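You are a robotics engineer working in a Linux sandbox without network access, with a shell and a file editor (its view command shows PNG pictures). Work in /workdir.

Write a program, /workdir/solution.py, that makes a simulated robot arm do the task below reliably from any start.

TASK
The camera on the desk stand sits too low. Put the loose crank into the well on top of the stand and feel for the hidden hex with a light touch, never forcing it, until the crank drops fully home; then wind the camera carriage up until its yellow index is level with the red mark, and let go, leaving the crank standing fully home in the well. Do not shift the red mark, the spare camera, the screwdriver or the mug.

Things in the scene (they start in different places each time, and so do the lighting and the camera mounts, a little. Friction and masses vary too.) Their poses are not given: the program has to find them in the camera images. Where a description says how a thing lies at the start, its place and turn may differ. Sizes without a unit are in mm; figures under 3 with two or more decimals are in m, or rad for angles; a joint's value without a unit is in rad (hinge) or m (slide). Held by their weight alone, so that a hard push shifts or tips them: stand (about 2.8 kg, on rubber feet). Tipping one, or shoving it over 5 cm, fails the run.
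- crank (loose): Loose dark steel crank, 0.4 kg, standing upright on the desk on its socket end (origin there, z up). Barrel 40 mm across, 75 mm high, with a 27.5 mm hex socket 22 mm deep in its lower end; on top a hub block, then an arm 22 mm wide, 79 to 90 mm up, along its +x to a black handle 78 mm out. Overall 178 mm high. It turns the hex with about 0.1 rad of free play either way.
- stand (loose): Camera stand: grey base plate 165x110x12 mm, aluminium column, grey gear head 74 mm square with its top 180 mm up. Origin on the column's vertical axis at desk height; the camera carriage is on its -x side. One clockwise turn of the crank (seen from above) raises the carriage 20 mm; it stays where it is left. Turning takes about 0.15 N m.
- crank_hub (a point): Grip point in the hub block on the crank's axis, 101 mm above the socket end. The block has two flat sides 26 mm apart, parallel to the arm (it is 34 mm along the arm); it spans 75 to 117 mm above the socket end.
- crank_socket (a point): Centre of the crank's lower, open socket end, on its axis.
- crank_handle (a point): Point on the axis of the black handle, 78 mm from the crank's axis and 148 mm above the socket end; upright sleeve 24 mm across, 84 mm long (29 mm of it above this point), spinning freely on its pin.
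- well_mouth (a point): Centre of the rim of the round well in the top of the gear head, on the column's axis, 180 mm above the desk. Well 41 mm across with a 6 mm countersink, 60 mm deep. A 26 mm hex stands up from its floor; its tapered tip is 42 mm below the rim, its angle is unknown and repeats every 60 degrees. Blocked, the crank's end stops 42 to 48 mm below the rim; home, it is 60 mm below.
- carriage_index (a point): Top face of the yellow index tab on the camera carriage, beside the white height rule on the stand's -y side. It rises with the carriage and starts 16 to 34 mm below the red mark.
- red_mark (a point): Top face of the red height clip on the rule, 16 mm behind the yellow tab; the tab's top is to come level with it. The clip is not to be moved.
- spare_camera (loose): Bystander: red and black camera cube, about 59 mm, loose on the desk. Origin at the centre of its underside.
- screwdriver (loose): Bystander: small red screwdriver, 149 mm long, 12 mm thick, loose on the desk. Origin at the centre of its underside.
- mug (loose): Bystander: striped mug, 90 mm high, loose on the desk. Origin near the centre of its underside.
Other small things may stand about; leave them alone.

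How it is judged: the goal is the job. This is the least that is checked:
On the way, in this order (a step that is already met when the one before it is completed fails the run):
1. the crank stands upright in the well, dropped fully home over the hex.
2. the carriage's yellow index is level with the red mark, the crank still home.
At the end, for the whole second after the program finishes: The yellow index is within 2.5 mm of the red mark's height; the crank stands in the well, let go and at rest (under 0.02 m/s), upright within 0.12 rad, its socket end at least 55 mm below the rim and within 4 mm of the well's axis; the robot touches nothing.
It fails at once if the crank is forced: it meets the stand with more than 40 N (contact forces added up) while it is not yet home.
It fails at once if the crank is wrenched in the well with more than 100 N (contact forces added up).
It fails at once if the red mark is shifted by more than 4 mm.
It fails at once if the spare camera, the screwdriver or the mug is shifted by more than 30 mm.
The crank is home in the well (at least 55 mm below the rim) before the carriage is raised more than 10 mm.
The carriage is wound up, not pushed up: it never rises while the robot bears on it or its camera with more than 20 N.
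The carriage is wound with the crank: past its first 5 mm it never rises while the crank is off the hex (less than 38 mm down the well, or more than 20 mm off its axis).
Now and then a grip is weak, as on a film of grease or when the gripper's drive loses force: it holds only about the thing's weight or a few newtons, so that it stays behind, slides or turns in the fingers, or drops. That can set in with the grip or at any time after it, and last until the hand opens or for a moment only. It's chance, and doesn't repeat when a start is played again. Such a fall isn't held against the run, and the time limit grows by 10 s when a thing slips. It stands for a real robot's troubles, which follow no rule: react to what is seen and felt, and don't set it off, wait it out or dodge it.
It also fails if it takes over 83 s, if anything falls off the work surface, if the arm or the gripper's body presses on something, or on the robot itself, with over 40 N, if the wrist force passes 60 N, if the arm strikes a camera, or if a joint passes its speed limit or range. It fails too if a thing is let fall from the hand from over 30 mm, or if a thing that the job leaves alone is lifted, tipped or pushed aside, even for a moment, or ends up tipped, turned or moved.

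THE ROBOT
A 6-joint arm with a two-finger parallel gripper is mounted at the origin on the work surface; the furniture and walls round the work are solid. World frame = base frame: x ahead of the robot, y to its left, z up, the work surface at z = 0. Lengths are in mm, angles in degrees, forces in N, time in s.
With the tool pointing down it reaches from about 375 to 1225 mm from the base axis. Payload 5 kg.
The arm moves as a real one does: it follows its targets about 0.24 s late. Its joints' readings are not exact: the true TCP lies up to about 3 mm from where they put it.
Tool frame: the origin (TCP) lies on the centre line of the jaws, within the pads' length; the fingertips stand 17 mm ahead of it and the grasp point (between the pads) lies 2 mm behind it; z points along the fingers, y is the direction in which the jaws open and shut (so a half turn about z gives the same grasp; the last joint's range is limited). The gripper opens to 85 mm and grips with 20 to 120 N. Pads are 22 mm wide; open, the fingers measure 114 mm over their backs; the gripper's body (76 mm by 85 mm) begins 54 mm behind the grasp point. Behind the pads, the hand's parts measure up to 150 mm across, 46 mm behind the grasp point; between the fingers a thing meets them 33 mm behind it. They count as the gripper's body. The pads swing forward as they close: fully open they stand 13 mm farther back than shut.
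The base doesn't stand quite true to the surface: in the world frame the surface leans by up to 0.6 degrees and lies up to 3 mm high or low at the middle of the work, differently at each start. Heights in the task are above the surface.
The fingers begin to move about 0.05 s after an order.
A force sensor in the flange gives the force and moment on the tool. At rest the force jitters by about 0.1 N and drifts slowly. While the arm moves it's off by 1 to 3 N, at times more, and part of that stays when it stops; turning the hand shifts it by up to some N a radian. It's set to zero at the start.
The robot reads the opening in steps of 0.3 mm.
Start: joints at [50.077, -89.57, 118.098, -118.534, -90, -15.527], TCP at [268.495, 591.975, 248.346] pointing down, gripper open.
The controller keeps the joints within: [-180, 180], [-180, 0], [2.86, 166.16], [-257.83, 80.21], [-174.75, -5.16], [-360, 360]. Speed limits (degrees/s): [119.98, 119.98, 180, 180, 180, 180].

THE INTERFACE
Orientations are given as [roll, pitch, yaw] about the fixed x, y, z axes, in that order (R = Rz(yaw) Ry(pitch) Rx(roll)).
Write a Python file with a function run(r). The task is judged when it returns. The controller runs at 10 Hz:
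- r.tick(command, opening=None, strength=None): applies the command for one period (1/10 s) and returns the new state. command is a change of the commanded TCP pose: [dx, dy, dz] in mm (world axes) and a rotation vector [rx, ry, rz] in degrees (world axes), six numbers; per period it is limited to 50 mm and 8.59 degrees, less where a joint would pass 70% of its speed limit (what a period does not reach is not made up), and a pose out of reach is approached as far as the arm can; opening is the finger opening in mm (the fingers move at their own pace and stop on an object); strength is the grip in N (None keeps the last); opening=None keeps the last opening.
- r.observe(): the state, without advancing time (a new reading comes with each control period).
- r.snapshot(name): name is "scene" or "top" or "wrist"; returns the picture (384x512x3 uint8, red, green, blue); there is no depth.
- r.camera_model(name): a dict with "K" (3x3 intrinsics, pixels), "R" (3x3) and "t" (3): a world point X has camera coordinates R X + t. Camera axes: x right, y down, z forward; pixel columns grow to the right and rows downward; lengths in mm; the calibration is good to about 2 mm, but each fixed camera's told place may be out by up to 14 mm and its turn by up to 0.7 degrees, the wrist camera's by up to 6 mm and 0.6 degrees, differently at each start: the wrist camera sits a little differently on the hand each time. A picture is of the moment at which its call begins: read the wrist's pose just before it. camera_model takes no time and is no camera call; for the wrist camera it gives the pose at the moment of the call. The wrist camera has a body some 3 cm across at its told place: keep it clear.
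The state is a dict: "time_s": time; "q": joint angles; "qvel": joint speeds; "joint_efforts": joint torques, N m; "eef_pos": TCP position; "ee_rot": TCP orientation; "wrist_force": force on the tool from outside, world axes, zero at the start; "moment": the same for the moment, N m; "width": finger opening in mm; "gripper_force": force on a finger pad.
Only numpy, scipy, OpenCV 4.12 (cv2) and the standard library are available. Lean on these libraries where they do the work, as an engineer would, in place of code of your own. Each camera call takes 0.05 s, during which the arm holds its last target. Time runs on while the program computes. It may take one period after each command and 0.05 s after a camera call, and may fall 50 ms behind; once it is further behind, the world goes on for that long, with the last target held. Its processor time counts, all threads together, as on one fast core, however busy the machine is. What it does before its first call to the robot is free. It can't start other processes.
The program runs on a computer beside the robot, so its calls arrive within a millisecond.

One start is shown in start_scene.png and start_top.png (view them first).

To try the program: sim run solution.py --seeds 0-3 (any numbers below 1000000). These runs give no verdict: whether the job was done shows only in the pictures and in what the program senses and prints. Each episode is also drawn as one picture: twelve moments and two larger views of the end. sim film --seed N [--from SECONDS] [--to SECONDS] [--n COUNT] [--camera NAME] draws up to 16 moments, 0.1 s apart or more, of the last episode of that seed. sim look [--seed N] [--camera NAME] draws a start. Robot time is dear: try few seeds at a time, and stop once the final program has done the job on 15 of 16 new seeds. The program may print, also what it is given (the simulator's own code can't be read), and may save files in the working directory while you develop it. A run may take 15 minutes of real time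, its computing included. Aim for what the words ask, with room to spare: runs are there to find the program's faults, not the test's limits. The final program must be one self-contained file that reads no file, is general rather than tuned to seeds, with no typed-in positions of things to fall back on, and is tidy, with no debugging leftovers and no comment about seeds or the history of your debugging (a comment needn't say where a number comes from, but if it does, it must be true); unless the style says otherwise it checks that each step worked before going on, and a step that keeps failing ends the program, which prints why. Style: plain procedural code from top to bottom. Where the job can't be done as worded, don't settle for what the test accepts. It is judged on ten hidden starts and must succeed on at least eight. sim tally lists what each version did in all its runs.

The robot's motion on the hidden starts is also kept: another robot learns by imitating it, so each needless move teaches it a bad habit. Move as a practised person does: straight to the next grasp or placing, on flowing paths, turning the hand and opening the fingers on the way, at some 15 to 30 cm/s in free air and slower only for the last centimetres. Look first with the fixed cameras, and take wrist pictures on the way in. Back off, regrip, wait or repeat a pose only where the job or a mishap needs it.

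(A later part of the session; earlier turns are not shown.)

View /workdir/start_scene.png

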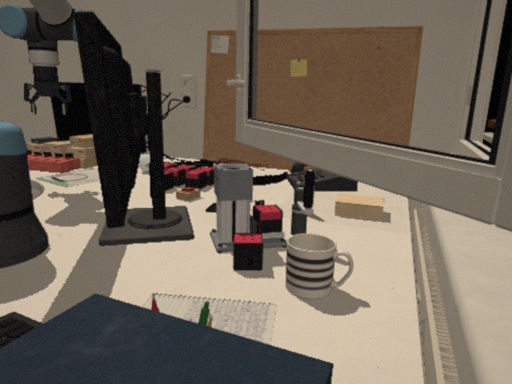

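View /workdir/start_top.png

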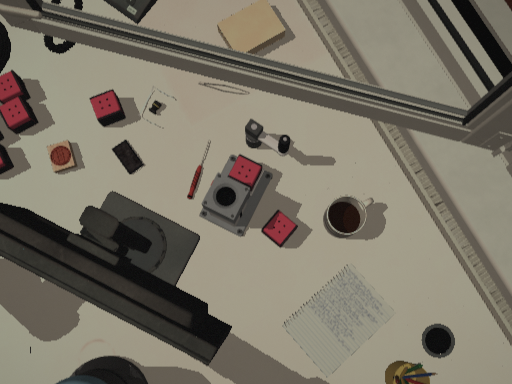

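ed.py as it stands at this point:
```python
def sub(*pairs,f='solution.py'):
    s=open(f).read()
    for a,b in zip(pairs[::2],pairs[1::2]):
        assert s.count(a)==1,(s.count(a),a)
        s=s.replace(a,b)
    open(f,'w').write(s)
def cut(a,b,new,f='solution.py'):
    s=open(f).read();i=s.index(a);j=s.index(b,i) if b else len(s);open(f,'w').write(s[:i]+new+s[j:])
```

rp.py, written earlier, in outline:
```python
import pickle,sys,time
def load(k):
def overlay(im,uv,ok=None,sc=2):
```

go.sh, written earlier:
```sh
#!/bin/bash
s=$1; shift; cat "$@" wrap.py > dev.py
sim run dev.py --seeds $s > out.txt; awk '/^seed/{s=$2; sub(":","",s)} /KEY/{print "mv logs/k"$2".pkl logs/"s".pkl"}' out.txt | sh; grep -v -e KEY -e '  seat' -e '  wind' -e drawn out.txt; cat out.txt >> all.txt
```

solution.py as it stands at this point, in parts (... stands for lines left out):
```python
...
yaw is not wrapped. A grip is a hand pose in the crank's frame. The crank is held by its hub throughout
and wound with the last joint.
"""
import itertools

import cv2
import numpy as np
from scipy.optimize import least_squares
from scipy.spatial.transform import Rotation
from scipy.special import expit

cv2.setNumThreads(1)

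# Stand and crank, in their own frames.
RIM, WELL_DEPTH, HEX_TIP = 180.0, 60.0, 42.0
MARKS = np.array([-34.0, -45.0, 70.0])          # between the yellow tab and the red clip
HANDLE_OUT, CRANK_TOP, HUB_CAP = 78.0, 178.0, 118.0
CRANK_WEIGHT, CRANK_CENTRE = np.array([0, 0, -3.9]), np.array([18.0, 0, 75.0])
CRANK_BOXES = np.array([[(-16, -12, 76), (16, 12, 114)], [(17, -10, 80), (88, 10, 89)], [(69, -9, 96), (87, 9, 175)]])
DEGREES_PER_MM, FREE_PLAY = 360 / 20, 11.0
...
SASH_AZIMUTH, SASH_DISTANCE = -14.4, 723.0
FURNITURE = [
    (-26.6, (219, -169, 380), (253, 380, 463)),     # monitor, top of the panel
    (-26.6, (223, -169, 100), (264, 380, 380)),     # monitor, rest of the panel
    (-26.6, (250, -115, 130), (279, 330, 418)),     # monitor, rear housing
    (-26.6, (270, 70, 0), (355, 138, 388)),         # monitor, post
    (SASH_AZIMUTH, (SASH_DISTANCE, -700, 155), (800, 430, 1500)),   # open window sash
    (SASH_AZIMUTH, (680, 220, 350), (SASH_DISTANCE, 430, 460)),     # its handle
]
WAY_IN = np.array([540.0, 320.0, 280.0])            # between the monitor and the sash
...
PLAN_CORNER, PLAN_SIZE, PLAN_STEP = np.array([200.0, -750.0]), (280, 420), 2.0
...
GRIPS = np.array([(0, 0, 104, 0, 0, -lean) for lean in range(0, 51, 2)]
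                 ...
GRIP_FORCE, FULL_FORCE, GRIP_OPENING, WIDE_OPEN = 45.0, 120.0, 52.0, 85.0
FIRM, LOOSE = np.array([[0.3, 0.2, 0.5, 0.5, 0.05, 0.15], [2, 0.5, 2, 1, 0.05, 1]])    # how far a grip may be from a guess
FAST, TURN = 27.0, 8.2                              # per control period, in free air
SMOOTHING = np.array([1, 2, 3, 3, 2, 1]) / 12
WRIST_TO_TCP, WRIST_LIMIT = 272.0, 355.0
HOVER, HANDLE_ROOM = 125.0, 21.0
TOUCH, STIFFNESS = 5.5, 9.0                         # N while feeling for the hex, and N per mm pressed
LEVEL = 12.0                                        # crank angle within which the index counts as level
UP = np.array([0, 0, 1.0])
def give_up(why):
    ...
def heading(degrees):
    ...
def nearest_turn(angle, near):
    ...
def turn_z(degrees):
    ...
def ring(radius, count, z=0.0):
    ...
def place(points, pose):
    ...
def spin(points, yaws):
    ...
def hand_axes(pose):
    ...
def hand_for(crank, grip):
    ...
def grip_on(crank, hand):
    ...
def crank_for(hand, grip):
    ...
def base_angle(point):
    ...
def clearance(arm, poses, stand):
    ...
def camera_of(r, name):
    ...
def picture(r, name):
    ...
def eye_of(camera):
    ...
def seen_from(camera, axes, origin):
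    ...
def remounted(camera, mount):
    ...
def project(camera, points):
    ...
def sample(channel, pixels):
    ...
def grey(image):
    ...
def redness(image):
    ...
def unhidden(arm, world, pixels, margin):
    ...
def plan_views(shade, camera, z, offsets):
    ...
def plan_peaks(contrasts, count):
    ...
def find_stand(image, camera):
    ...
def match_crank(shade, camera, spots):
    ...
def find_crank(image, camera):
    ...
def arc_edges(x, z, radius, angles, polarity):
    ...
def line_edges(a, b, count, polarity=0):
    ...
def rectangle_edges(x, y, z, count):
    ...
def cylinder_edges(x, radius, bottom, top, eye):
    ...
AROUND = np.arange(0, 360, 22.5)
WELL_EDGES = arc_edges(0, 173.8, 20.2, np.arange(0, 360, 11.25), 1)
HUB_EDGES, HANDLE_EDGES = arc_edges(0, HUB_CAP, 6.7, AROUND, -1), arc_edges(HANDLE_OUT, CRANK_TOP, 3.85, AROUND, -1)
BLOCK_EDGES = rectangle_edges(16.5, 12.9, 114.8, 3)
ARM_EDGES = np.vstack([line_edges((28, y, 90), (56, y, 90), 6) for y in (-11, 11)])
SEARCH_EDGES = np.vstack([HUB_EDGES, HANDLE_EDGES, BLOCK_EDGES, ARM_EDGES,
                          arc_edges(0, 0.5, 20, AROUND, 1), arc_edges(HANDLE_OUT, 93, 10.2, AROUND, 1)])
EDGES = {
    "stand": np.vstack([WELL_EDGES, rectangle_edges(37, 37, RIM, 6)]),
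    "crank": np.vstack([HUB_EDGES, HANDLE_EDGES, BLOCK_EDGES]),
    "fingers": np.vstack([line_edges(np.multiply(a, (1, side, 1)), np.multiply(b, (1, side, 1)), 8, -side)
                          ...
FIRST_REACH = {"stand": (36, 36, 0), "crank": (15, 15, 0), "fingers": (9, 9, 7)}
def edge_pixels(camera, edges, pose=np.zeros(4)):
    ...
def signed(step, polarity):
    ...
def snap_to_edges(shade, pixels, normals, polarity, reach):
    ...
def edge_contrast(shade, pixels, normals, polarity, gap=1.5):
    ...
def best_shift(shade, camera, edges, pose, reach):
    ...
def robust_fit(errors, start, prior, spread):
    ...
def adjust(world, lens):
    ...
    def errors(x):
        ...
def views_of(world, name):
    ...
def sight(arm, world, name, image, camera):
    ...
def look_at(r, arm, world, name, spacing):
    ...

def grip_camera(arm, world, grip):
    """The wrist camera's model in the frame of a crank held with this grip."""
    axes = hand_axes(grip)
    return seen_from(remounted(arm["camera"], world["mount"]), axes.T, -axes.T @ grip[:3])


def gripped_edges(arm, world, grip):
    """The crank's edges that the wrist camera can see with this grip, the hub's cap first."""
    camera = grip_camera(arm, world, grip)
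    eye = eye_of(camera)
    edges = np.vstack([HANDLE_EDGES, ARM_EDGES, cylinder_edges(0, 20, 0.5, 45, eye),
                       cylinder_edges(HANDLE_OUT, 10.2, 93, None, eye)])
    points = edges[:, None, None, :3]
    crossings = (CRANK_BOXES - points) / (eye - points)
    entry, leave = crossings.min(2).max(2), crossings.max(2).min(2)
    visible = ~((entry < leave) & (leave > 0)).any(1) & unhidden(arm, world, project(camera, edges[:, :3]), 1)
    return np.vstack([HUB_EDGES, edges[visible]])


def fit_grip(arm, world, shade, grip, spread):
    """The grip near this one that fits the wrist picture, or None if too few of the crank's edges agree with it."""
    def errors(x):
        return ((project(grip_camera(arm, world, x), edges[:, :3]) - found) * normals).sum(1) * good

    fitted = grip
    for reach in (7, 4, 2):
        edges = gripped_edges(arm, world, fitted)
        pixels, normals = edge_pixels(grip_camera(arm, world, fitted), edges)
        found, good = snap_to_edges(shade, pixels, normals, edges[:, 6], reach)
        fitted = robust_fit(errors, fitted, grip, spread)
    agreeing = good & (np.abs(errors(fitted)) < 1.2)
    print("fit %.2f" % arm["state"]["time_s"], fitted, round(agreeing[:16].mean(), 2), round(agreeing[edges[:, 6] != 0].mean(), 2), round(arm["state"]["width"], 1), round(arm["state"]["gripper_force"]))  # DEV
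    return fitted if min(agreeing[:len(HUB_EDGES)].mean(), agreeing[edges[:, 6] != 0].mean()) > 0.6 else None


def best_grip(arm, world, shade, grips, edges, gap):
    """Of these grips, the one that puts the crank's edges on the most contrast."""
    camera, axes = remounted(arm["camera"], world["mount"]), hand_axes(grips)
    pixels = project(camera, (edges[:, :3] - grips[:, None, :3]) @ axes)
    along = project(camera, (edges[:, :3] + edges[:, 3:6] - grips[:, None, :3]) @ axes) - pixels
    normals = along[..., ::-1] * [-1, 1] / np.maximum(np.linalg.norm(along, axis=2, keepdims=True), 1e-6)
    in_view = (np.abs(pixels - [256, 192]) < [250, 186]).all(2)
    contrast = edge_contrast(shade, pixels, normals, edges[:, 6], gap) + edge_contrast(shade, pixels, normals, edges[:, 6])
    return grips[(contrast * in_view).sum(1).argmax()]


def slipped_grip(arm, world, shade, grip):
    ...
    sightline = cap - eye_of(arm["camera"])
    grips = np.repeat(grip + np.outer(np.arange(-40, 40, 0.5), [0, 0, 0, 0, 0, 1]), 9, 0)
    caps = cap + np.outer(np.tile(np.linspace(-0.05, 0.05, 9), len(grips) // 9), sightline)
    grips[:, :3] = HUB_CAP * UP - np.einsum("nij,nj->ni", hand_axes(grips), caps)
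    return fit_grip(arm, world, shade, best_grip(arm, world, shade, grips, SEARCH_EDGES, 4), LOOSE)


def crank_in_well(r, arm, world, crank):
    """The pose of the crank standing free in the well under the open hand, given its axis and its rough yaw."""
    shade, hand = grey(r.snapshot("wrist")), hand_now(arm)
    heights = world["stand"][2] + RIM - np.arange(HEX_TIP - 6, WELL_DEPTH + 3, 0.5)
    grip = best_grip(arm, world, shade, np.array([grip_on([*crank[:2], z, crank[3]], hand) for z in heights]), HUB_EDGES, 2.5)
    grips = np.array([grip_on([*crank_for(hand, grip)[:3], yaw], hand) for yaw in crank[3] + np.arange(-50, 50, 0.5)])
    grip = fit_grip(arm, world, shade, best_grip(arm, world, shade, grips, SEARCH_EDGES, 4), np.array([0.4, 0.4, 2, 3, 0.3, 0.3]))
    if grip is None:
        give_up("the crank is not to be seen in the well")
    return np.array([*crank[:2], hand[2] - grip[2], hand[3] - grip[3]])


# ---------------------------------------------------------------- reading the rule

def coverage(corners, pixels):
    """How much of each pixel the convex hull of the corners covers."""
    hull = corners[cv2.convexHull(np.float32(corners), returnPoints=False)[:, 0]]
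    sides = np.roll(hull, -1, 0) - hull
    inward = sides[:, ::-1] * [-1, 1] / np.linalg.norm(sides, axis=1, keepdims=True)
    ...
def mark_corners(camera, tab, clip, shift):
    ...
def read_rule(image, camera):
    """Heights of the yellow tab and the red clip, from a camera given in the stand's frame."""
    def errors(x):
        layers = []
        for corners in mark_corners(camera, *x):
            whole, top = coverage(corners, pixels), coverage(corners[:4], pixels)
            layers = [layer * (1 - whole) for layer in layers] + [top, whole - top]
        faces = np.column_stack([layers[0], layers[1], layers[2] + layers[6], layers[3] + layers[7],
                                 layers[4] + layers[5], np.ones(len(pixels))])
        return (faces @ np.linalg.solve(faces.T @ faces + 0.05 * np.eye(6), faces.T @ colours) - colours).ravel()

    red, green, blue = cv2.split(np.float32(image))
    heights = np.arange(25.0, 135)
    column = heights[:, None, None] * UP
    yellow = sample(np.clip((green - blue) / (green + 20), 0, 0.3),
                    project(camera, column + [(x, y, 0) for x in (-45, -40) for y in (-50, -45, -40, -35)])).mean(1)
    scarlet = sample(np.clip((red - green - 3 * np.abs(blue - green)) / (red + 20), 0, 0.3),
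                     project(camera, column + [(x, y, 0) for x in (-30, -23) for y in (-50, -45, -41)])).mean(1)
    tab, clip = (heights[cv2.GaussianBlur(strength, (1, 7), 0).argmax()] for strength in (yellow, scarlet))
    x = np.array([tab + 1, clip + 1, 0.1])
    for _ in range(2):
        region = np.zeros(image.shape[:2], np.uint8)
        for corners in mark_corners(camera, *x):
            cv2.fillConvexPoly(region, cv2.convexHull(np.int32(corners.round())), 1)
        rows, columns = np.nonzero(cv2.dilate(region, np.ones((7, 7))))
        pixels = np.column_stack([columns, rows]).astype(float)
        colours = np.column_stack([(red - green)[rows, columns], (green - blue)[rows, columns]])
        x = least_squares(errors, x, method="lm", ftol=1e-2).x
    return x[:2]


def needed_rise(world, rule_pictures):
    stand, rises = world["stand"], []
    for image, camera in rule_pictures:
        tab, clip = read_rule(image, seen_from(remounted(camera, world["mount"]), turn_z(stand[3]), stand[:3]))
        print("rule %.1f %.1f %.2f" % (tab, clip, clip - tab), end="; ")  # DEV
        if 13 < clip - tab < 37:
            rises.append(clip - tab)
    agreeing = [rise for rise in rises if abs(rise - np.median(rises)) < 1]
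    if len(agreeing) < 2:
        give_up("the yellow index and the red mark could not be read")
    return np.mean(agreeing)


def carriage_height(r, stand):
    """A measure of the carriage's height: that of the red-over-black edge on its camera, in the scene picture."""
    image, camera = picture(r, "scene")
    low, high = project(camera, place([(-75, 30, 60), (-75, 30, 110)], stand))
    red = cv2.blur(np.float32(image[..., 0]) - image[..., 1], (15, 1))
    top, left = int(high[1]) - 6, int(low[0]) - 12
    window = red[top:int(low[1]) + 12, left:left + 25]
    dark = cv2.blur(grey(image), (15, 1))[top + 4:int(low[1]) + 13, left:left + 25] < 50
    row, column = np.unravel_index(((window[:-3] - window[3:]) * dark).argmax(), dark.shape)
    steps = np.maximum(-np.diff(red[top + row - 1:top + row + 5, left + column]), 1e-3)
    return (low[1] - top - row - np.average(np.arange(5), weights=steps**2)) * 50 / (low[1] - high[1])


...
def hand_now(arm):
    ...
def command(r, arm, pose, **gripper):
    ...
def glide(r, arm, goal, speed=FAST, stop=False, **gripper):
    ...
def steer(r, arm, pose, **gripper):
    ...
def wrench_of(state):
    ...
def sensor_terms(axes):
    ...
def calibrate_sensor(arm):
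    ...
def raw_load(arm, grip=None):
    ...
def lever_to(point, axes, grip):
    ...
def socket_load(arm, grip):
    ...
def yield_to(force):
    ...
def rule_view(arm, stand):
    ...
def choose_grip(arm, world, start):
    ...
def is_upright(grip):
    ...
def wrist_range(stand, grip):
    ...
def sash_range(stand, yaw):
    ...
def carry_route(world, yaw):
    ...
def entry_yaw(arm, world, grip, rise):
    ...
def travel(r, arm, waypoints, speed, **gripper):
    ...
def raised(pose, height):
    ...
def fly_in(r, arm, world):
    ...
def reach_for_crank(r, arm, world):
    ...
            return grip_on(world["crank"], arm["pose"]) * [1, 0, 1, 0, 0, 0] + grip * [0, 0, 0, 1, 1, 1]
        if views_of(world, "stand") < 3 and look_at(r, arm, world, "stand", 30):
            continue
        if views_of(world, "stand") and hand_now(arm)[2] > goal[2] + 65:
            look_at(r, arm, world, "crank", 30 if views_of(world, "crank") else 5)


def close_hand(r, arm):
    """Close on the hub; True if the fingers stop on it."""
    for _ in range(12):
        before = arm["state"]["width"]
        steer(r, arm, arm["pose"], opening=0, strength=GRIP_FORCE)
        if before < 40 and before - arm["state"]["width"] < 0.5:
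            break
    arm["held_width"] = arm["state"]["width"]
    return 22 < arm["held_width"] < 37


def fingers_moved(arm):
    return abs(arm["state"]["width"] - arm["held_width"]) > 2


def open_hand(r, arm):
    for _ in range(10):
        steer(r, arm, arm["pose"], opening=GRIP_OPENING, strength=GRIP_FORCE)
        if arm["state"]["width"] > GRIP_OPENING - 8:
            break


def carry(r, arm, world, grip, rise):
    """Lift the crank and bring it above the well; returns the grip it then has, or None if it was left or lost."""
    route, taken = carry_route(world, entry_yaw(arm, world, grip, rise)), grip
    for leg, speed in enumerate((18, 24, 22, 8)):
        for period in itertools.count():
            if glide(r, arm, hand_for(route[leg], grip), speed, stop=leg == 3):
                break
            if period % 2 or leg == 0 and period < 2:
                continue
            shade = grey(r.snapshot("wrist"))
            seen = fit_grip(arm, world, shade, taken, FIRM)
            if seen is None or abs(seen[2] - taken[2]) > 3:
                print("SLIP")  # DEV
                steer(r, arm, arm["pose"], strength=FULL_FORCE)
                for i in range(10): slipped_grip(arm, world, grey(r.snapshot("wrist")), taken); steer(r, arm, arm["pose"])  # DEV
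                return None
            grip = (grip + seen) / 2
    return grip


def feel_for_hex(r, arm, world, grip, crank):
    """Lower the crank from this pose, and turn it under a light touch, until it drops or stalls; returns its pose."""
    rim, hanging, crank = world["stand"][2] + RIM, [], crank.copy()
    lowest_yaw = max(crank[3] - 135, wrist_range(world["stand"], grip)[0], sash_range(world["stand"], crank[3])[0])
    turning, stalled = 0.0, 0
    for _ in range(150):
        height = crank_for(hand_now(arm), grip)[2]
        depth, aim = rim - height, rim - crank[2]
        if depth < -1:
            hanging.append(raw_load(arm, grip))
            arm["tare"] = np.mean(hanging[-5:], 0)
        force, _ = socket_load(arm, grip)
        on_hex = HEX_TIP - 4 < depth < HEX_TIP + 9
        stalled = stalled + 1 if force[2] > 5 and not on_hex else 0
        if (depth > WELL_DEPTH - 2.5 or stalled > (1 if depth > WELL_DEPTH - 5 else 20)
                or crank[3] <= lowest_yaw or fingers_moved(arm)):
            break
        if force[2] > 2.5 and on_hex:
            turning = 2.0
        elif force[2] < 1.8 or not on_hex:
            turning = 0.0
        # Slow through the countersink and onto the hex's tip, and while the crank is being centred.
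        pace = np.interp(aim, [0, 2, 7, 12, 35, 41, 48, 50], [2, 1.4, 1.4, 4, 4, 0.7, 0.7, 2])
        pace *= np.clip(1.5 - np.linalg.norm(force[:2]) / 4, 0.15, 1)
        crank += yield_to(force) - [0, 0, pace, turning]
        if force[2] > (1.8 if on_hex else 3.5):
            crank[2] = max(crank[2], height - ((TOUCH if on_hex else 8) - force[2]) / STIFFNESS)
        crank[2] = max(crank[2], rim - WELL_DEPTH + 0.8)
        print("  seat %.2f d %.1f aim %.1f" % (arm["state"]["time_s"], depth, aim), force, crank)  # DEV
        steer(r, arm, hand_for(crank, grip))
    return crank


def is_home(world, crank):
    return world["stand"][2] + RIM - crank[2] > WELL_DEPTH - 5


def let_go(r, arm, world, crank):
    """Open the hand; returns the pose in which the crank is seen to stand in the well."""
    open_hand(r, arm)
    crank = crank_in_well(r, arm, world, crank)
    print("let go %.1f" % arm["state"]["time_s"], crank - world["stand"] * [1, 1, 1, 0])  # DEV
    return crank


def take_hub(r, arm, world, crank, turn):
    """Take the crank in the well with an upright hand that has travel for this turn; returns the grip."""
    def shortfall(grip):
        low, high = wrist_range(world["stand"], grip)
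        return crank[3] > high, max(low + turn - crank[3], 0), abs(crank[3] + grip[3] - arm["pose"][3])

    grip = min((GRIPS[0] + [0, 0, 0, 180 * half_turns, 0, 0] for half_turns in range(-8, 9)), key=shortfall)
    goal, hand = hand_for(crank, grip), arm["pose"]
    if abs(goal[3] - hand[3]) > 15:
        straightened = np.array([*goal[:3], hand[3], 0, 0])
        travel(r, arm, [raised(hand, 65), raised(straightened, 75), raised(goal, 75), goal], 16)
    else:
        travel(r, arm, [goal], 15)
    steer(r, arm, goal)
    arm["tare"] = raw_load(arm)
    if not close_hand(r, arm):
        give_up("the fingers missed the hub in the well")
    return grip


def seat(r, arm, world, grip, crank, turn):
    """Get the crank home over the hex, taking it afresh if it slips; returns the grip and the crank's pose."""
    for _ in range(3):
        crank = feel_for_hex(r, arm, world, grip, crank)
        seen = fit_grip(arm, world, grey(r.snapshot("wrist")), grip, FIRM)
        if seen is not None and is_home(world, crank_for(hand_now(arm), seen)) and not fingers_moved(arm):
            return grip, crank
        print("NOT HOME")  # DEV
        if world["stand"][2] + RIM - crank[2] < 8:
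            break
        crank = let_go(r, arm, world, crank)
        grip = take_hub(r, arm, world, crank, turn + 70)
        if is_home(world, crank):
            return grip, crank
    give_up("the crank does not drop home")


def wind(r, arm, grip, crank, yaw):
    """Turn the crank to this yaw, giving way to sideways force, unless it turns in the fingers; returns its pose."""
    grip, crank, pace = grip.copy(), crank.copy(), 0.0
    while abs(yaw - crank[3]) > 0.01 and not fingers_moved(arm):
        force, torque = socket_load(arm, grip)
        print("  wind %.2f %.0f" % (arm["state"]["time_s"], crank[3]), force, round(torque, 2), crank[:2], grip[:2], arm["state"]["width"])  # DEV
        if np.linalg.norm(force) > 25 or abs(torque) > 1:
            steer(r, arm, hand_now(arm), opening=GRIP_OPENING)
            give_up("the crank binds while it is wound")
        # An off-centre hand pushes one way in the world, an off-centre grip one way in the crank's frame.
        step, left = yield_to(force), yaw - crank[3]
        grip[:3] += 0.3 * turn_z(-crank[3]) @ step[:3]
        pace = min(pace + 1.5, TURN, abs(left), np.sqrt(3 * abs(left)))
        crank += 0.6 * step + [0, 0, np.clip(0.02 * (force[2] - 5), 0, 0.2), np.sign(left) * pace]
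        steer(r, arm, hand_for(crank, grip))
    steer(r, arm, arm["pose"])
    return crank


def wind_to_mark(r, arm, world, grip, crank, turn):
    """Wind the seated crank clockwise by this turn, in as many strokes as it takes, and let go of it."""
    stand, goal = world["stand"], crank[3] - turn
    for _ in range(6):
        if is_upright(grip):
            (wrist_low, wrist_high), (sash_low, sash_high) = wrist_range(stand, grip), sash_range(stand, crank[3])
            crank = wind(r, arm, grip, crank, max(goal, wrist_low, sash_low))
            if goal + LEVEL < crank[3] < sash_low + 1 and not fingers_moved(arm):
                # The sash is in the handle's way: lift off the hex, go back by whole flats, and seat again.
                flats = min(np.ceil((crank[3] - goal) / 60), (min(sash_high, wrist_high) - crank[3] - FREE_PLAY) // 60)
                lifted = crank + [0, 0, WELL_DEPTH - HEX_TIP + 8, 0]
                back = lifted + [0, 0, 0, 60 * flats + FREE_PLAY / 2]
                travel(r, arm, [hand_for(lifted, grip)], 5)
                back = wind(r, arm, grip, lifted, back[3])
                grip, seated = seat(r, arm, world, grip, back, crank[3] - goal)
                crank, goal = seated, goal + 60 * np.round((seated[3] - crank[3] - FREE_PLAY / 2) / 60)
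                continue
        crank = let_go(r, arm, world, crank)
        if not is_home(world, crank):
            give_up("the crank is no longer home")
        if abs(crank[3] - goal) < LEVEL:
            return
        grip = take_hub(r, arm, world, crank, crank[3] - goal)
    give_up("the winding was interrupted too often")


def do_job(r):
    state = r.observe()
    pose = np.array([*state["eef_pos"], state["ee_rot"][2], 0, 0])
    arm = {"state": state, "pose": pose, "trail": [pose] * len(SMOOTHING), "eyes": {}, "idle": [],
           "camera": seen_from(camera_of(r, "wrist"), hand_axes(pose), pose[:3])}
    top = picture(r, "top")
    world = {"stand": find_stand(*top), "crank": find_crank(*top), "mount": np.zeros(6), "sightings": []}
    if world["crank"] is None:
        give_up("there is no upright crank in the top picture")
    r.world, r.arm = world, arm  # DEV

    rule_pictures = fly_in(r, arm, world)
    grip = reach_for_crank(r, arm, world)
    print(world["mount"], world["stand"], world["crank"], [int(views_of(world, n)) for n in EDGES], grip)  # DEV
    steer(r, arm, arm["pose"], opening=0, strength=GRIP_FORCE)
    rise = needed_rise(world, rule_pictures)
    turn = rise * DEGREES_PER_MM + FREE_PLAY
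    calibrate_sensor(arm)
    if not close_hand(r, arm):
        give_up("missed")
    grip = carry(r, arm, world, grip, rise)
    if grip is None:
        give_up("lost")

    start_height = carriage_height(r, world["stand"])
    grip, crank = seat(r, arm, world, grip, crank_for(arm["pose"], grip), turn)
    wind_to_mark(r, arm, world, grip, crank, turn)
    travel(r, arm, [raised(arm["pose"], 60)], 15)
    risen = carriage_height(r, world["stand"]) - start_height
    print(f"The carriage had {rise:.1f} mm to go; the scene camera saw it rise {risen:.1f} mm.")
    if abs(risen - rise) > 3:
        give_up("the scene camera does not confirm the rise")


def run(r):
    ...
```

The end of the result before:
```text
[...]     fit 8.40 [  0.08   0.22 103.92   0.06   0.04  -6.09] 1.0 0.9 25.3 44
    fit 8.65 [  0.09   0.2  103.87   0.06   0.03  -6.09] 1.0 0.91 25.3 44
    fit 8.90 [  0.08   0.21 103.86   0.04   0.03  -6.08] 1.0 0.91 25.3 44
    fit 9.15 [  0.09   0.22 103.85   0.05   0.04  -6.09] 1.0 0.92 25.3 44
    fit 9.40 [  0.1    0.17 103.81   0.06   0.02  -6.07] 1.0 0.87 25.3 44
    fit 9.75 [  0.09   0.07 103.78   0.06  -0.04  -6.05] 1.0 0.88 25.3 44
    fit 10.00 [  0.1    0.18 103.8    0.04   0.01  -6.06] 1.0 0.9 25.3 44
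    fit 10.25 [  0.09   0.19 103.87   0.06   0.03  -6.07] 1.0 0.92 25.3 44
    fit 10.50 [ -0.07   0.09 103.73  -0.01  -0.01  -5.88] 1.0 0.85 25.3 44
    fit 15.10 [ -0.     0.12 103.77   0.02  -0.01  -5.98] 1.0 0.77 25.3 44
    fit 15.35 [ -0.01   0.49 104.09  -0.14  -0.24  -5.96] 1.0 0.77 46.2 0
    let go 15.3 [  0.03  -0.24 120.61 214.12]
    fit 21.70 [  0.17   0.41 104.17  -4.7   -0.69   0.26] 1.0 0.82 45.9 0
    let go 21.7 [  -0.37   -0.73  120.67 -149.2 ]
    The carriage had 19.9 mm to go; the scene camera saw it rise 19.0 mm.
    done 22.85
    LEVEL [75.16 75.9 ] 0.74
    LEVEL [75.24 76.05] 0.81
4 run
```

```bash
cd /workdir; python3 - <<'E'
from ed import *
sub('''    in_view = (np.abs(pixels - [256, 192]) < [250, 186]).all(2)
''','''    in_view = unhidden(arm, world, pixels.reshape(-1, 2), 0).reshape(pixels.shape[:2])
''',
'''    red = cv2.blur(np.float32(image[..., 0]) - image[..., 1], (15, 1))
''','''    red, green, blue = cv2.split(np.float32(image))
    red = cv2.blur(np.maximum(red - green - 2 * np.maximum(green - blue, 0), 0), (15, 1))
''',
'''    tab, clip = (heights[cv2.GaussianBlur(strength, (1, 7), 0).argmax()] for strength in (yellow, scarlet))
''','''    tab = heights[gaussian_filter1d(yellow, 1.5).argmax()]
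    clip = heights[(gaussian_filter1d(scarlet, 1.5) * (np.abs(heights - tab - 25) < 14)).argmax()]
''','from scipy.optimize','from scipy.ndimage import gaussian_filter1d\nfrom scipy.optimize')
cut('def crank_in_well','# ---------------------------------------------------------------- reading the rule','''def crank_in_well(r, arm, world, crank, lag):
    """The pose of the crank standing free in the well, or None, given its axis and a yaw it may have lagged behind."""
    shade, hand, home = grey(r.snapshot("wrist")), hand_now(arm), world["stand"][2] + RIM - WELL_DEPTH
    grips = np.array([grip_on([*crank[:2], z, crank[3]], hand) for z in home + np.arange(-3, 24, 0.5)])
    place_found = crank_for(hand, best_grip(arm, world, shade, grips, HUB_EDGES, 2.5))[:3]
    grips = np.array([grip_on([*place_found, yaw], hand) for yaw in crank[3] + np.arange(-3, 3.1 + lag, 0.5)])
    grip = best_grip(arm, world, shade, grips, np.vstack([HANDLE_EDGES, BLOCK_EDGES, ARM_EDGES]), 4)
    grip = fit_grip(arm, world, shade, grip, np.array([0.4, 0.4, 2, 1, 0.3, 0.3]))
    if grip is None:
        return None
    crank = np.array([*crank[:2], hand[2] - grip[2], hand[3] - grip[3]])
    return np.array([*crank[:2], home, crank[3]]) if is_home(world, crank) else crank


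def is_home(world, crank):
    return world["stand"][2] + RIM - crank[2] > WELL_DEPTH - 5


''')
cut('def close_hand','def fingers_moved','''def close_hand(r, arm):
    """Close on the hub, afresh if the grip feels weak."""
    for _ in range(3):
        for _ in range(9):
            before = arm["state"]["width"]
            steer(r, arm, arm["pose"], opening=0, strength=GRIP_FORCE)
            arm["held_width"] = arm["state"]["width"]
            if (22 < arm["held_width"] < 37 and before - arm["held_width"] < 0.5
                    and arm["state"]["gripper_force"] > 0.6 * GRIP_FORCE):
                return
        print("WEAK", arm["state"]["width"], arm["state"]["gripper_force"])  # DEV
        open_hand(r, arm)
    give_up("the fingers get no firm grip on the hub")


''')
cut('def carry(r','def feel_for_hex','''def carry(r, arm, world, grip, rise):
    """Lift the crank and bring it above the well; returns the grip it then has, or None if it stayed behind or fell."""
    route, held, slips = carry_route(world, entry_yaw(arm, world, grip, rise)), grip, 0
    for leg, speed in enumerate((18, 24, 22, 8)):
        for period in itertools.count():
            if glide(r, arm, hand_for(route[leg], grip), speed, stop=leg == 3):
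                break
            if fingers_moved(arm):
                return None
            if period % 2:
                continue
            shade = grey(r.snapshot("wrist"))
            seen = fit_grip(arm, world, shade, held, FIRM)
            if seen is None or abs(seen[2] - held[2]) > 3:
                print("SLIP")  # DEV
                held, slips = slipped_grip(arm, world, shade, held), slips + 1
                if held is None or crank_for(hand_now(arm), held)[2] < world["crank"][2] + 5:
                    return None
                glide(r, arm, arm["trail"][-1], strength=FULL_FORCE)
                seen = held
                if slips == 1:
                    grip = held
                    route = carry_route(world, entry_yaw(arm, world, grip, rise))
            if slips < 2:
                grip = (grip + seen) / 2
            else:
                # The crank swings freely, so tilting the hand won't right it: just aim its socket end at the well.
                grip = np.concatenate([hand_axes(grip) @ hand_axes(seen).T @ seen[:3], grip[3:]])
    return grip


def find_again(r, arm, world, grip):
    """After losing the crank: returns its pose if it fell into the well, or else looks for it on the desk."""
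    travel(r, arm, [arm["trail"][-3]], FAST, opening=GRIP_OPENING, strength=GRIP_FORCE)
    below = crank_for(arm["pose"], grip)
    if np.linalg.norm(below[:2] - world["stand"][:2]) < 30:
        crank = crank_in_well(r, arm, world, np.array([*world["stand"][:3], below[3] - 15]), 30)
        if crank is not None:
            return crank
    travel(r, arm, [raised(arm["pose"], max(world["crank"][2] + HOVER + 15 - below[2], 0))], 18, opening=WIDE_OPEN)
    image, camera = picture(r, "wrist")
    crank = find_crank(image, remounted(camera, world["mount"]))
    if crank is not None:
        world["crank"] = crank
    elif np.linalg.norm(below[:2] - world["crank"][:2]) > 30:
        give_up("the crank fell and is not to be seen standing upright")
    world["sightings"] = [sighting for sighting in world["sightings"] if sighting[0][0, 0] != "crank"]
    return None


''')
cut('def is_home(world, crank):\n    return world["stand"][2] + RIM - crank[2] > WELL_DEPTH - 5\n\n\ndef let_go','def take_hub','''def let_go(r, arm, world, crank):
    """Open the hand; returns the pose in which the crank is seen to stand in the well."""
    lag = 60 if fingers_moved(arm) else 0
    open_hand(r, arm)
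    crank = crank_in_well(r, arm, world, crank, lag)
    if crank is None:
        give_up("the crank is not to be seen in the well")
    print("let go %.1f" % arm["state"]["time_s"], crank - world["stand"] * [1, 1, 1, 0])  # DEV
    return crank


''')
sub('''    if not close_hand(r, arm):
        give_up("the fingers missed the hub in the well")
''','''    close_hand(r, arm)
''','''    steer(r, arm, arm["pose"])
    return crank
''','''    for _ in range(5):
        if abs(hand_now(arm)[3] - arm["pose"][3]) > 1.5:
            steer(r, arm, arm["pose"])
    return crank
''','''    for _ in range(3):
        crank = feel_for_hex''','''    for _ in range(3):
        if is_home(world, crank):
            return grip, crank
        crank = feel_for_hex''','''        grip = take_hub(r, arm, world, crank, turn + 70)
        if is_home(world, crank):
            return grip, crank
''','''        grip = take_hub(r, arm, world, crank, turn + 70)
''')
cut('    if not close_hand(r, arm):\n        give_up("missed")','    wind_to_mark(r, arm, world, grip, crank, turn)\n    travel','''    for retries in range(4):
        close_hand(r, arm)
        carried = carry(r, arm, world, grip, rise)
        if carried is not None:
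            grip, crank = carried, crank_for(arm["pose"], carried)
            break
        print("LOST %.1f" % arm["state"]["time_s"])  # DEV
        crank = find_again(r, arm, world, grip)
        if crank is not None:
            grip = take_hub(r, arm, world, crank, turn + 70)
            break
        if retries == 3:
            give_up("the crank keeps slipping from the hand")
        grip = reach_for_crank(r, arm, world)

    start_height = carriage_height(r, world["stand"])
    grip, crank = seat(r, arm, world, grip, crank, turn)
''')
sub("grep -v -e KEY","grep -v -e KEY -e '^ *fit' -e 'crank score'",f='go.sh')
sub('''print("rule %.1f %.1f %.2f" % (tab, clip, clip - tab), end="; ")''','''print("%.1f" % (clip - tab), end=" ")''')
E
cat > z2.py <<'E'
from rp import *
class F:
    def __init__(s,p):s.p=p
    def camera_model(s,n):return s.p[2]
    def snapshot(s,n):return s.p[1]
for k in('0','3','7','8','18','4','22'):
    S=load(k);P=[p for p in S['pics'] if p[0]=='scene'];h=[carriage_height(F(p),S['world']['stand']) for p in P];print(k,np.array(h),h[1]-h[0])
for k,t,c,y in(('13',17.05,[.35,-.95],-180),('11',15.9,[.59,-.26],-180),('11',23.35,[.59,-.26],-180),('22',15.35,[0,-.24],0),('22',21.7,[-.37,-.73],0)):
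    S=load(k);arm,w=S['arm'],S['world'];p=[p for p in S['pics'] if abs(p[3]['time_s']-t)<.01][0];arm['state']=p[3];h=hand_now(arm)
    for lag,off in((0,0),(60,0),(60,-30),(60,-55)):
        print(k,lag,crank_in_well(F(p),arm,w,np.r_[w['stand'][:2]+c,0,h[3]-y+off],lag)-np.r_[w['stand'][:3],h[3]-y])
E
python3 z2.py | grep -v fit
```

```text
0 [ 6.97 27.1 ] 20.12220996316828
3 [-6.47 42.31] 48.777180870904836
7 [-4.94 15.73] 20.66963577272845
8 [ 2.37 19.16] 16.788278346638396
18 [ 1.74 27.39] 25.656409272911795
4 [ 1.03 19.51] 18.477159352075997
22 [-10.67   8.1 ] 18.77595411299587
13 0 [  0.35  -0.95 120.    -0.15]
13 60 [  0.35  -0.95 120.    -0.15]
13 60 [  0.35  -0.95 120.    -0.19]
13 60 [  0.35  -0.95 120.    -0.17]
11 0 [  0.59  -0.26 120.     1.  ]
11 60 [  0.59  -0.26 120.     1.  ]
11 60 [  0.59  -0.26 120.     1.  ]
11 60 [  0.59  -0.26 120.     1.  ]
Traceback (most recent call last):
  File "/workdir/z2.py", line 11, in <module>
    print(k,lag,crank_in_well(F(p),arm,w,np.r_[w['stand'][:2]+c,0,h[3]-y+off],lag)-np.r_[w['stand'][:3],h[3]-y])
                ~~~~~~~~~~~~~~~~~~~~~~~~~~~~~~~~~~~~~~~~~~~~~~~~~~~~~~~~~~~~~~~~~~^~~~~~~~~~~~~~~~~~~~~~~~~~~~~
TypeError: unsupported operand type(s) for -: 'NoneType' and 'float'
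```

```bash
cd /workdir; python3 - <<'E'
from ed import *
sub('def gripped_edges(arm, world, grip):','def gripped_edges(arm, world, grip, in_well):',
'''    edges = np.vstack([HANDLE_EDGES, ARM_EDGES, cylinder_edges(0, 20, 0.5, 45, eye),
                       cylinder_edges(HANDLE_OUT, 10.2, 93, None, eye)])
''','''    edges = np.vstack([HANDLE_EDGES, ARM_EDGES, cylinder_edges(HANDLE_OUT, 10.2, 93, None, eye),
                       BLOCK_EDGES if in_well else cylinder_edges(0, 20, 0.5, 45, eye)])
''','def fit_grip(arm, world, shade, grip, spread):','def fit_grip(arm, world, shade, grip, spread, in_well=False):',
'gripped_edges(arm, world, fitted)','gripped_edges(arm, world, fitted, in_well)',
'np.array([0.4, 0.4, 2, 1, 0.3, 0.3]))','np.array([0.4, 0.4, 2, 1, 0.3, 0.3]), in_well=True)',
'grey(r.snapshot("wrist")), grip, FIRM)','grey(r.snapshot("wrist")), grip, FIRM, in_well=True)',
'window = red[top:int(low[1]) + 12, left:left + 25]','window = np.minimum(red[top:int(low[1]) + 12, left:left + 25], 35)')
E
python3 z2.py | grep -v fit;  ./go.sh 2,13,11,10 solution.py post.py
```

```text
0 [ 7.05 26.86] 19.808647552278615
3 [-6.75 25.12] 31.870721612028404
7 [-4.95 15.49] 20.4392080204423
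8 [ 2.55 19.05] 16.50038981381708
18 [ 1.72 27.5 ] 25.777597434451337
4 [ 0.48 20.08] 19.600836512283447
22 [-10.67   8.38] 19.053075032201086
13 0 [  0.35  -0.95 120.     0.48]
13 60 [  0.35  -0.95 120.     0.48]
13 60 [  0.35  -0.95 120.     0.45]
13 60 [  0.35  -0.95 120.     0.49]
11 0 [  0.59  -0.26 120.    -0.11]
11 60 [  0.59  -0.26 120.    -0.11]
11 60 [  0.59  -0.26 120.    -0.11]
11 60 [  0.59  -0.26 120.    -0.11]
11 0 [  0.59  -0.26 120.    -3.3 ]
11 60 [  0.59  -0.26 120.    32.55]
11 60 [  0.59  -0.26 120.    32.37]
11 60 [  0.59  -0.26 120.   -41.51]
22 0 [  0.    -0.24 120.     0.13]
22 60 [  0.    -0.24 120.     0.13]
22 60 [  0.    -0.24 120.     0.14]
22 60 [  0.    -0.24 120.     0.13]
22 0 [ -0.37  -0.73 120.     4.59]
22 60 [ -0.37  -0.73 120.     4.6 ]
22 60 [ -0.37  -0.73 120.     4.6 ]
22 60 [ -0.37  -0.73 120.     4.6 ]
seed 2: ran (14.9 s)
  peaks (forces smoothed over 0.04 s; joint_speed as a share of its limit): {'wrist_N': 6.85, 'joint_speed': 0.51}
  printed:
    grip [ -0.27   0.   105.84 180.     0.    -4.  ] 16 [ 449.74 -340.85  105.84  190.      0.     -4.  ]
    grip [ -0.27   0.   105.84 180.     0.    -4.  ] 16 [ 449.74 -340.85  105.84  190.      0.     -4.  ]
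    grip [ -1.07   0.   107.68 180.     0.    -8.  ] 20 [ 436.65 -342.04  107.68  190.      0.     -8.  ]
    [-1.54 -5.52 -1.37  0.15 -0.06  0.23] [ 581.79 -274.68    0.22  123.46] [ 437.69 -342.88   -0.4     9.24] [3, 6, 1] [ -1.71   0.   107.95 180.     0.    -8.  ]
    24.9 25.4 25.4 25.7 25.5 room 11 entry 109 -38 9
    SLIP
    LOST 8.5
    grip [  -9.6     0.    115.04 -180.      0.    -24.  ] -12 [ 558.8  -310.61  115.04   78.      0.    -24.  ]
    Stopped: the wrist camera missed the well or the crank
seed 13: ran (38.3 s)
  peaks (forces smoothed over 0.04 s; joint_speed as a share of its limit): {'wrist_N': 7.17, 'joint_speed': 0.54}
  printed:
    grip [ -13.07    0.    116.88 -180.      0.    -28.  ] 9 [ 320.32 -302.23  116.88  126.      0.    -28.  ]
    grip [ -13.07    0.    116.88 -180.      0.    -28.  ] 9 [ 320.32 -302.23  116.88  126.      0.    -28.  ]
    grip [ -13.07    0.    116.88 -180.      0.    -28.  ] 5 [ 308.79 -307.86  116.88  126.      0.    -28.  ]
    [-3.27 -2.41  2.98  0.15  0.09  0.17] [ 486.58 -249.79   -0.22  129.34] [ 315.39 -318.71    1.    305.86] [3, 6, 1] [ -13.24    0.    116.66 -180.      0.    -28.  ]
    28.6 28.5 28.5 29.2 29.4 room 34 entry 306 379 306
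    let go 17.1 [  0.38  -1.02 120.   267.93]
    let go 29.2 [  -0.17   -0.33  120.   -258.97]
    The carriage had 28.8 mm to go; the scene camera saw it rise 28.7 mm.
    done 30.4
    LEVEL [83.32 83.19] -0.13
seed 11: ran (31.45 s)
  peaks (forces smoothed over 0.04 s; joint_speed as a share of its limit): {'wrist_N': 9.65, 'joint_speed': 0.47}
  printed:
    grip [ -13.07    0.    116.88 -180.      0.    -28.  ] -3 [ 350.76 -259.57  116.88  108.      0.    -28.  ]
    grip [ -13.07    0.    116.88 -180.      0.    -28.  ] -3 [ 350.76 -259.57  116.88  108.      0.    -28.  ]
    grip [ -11.27    0.    115.96 -180.      0.    -26.  ] 4 [ 368.38 -259.66  115.96  108.      0.    -26.  ]
    [-1.89 -4.89 -2.63 -0.1   0.12  0.13] [ 486.9  -252.94   -3.5   121.07] [ 372.47 -269.91   -2.41  287.  ] [3, 5, 1] [ -11.28    0.    116.3  -180.      0.    -26.  ]
    17.9 18.2 18.4 18.2 18.1 room 37 entry 304 187 287
    let go 16.1 [  0.51  -0.23 120.   274.6 ]
    let go 22.6 [  0.52   0.43 120.   -57.8 ]
    The carriage had 18.2 mm to go; the scene camera saw it rise 16.7 mm.
    done 23.75
    LEVEL [74.94 75.  ] 0.06
seed 10: ran (25.7 s)
  peaks (forces smoothed over 0.04 s; joint_speed as a share of its limit): {'wrist_N': 8.23, 'joint_speed': 0.57}
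  printed:
    grip [  -8.07    0.    114.12 -180.      0.    -22.  ] 18 [ 352.52 -313.78  114.12  158.      0.    -22.  ]
    grip [  -8.07    0.    114.12 -180.      0.    -22.  ] 18 [ 352.52 -313.78  114.12  158.      0.    -22.  ]
    grip [  -8.07    0.    114.12 -180.      0.    -22.  ] 19 [ 353.62 -318.47  113.04  159.19    0.    -22.  ]
    [ 2.03 -3.4  -3.26 -0.14 -0.52 -0.18] [ 506.08 -119.21    1.1   141.38] [ 361.33 -318.96    1.98  337.59] [3, 6, 1] [  -8.15    0.    114.23 -180.      0.    -22.  ]
    22.9 23.0 23.2 23.3 23.4 room 42 entry 338 290 338
    let go 15.7 [  0.5   -0.4  120.   326.92]
    let go 23.2 [ -0.46  -0.09 120.   -96.96]
    The carriage had 23.2 mm to go; the scene camera saw it rise 45.4 mm.
    Stopped: the scene camera does not confirm the rise
4 run
```

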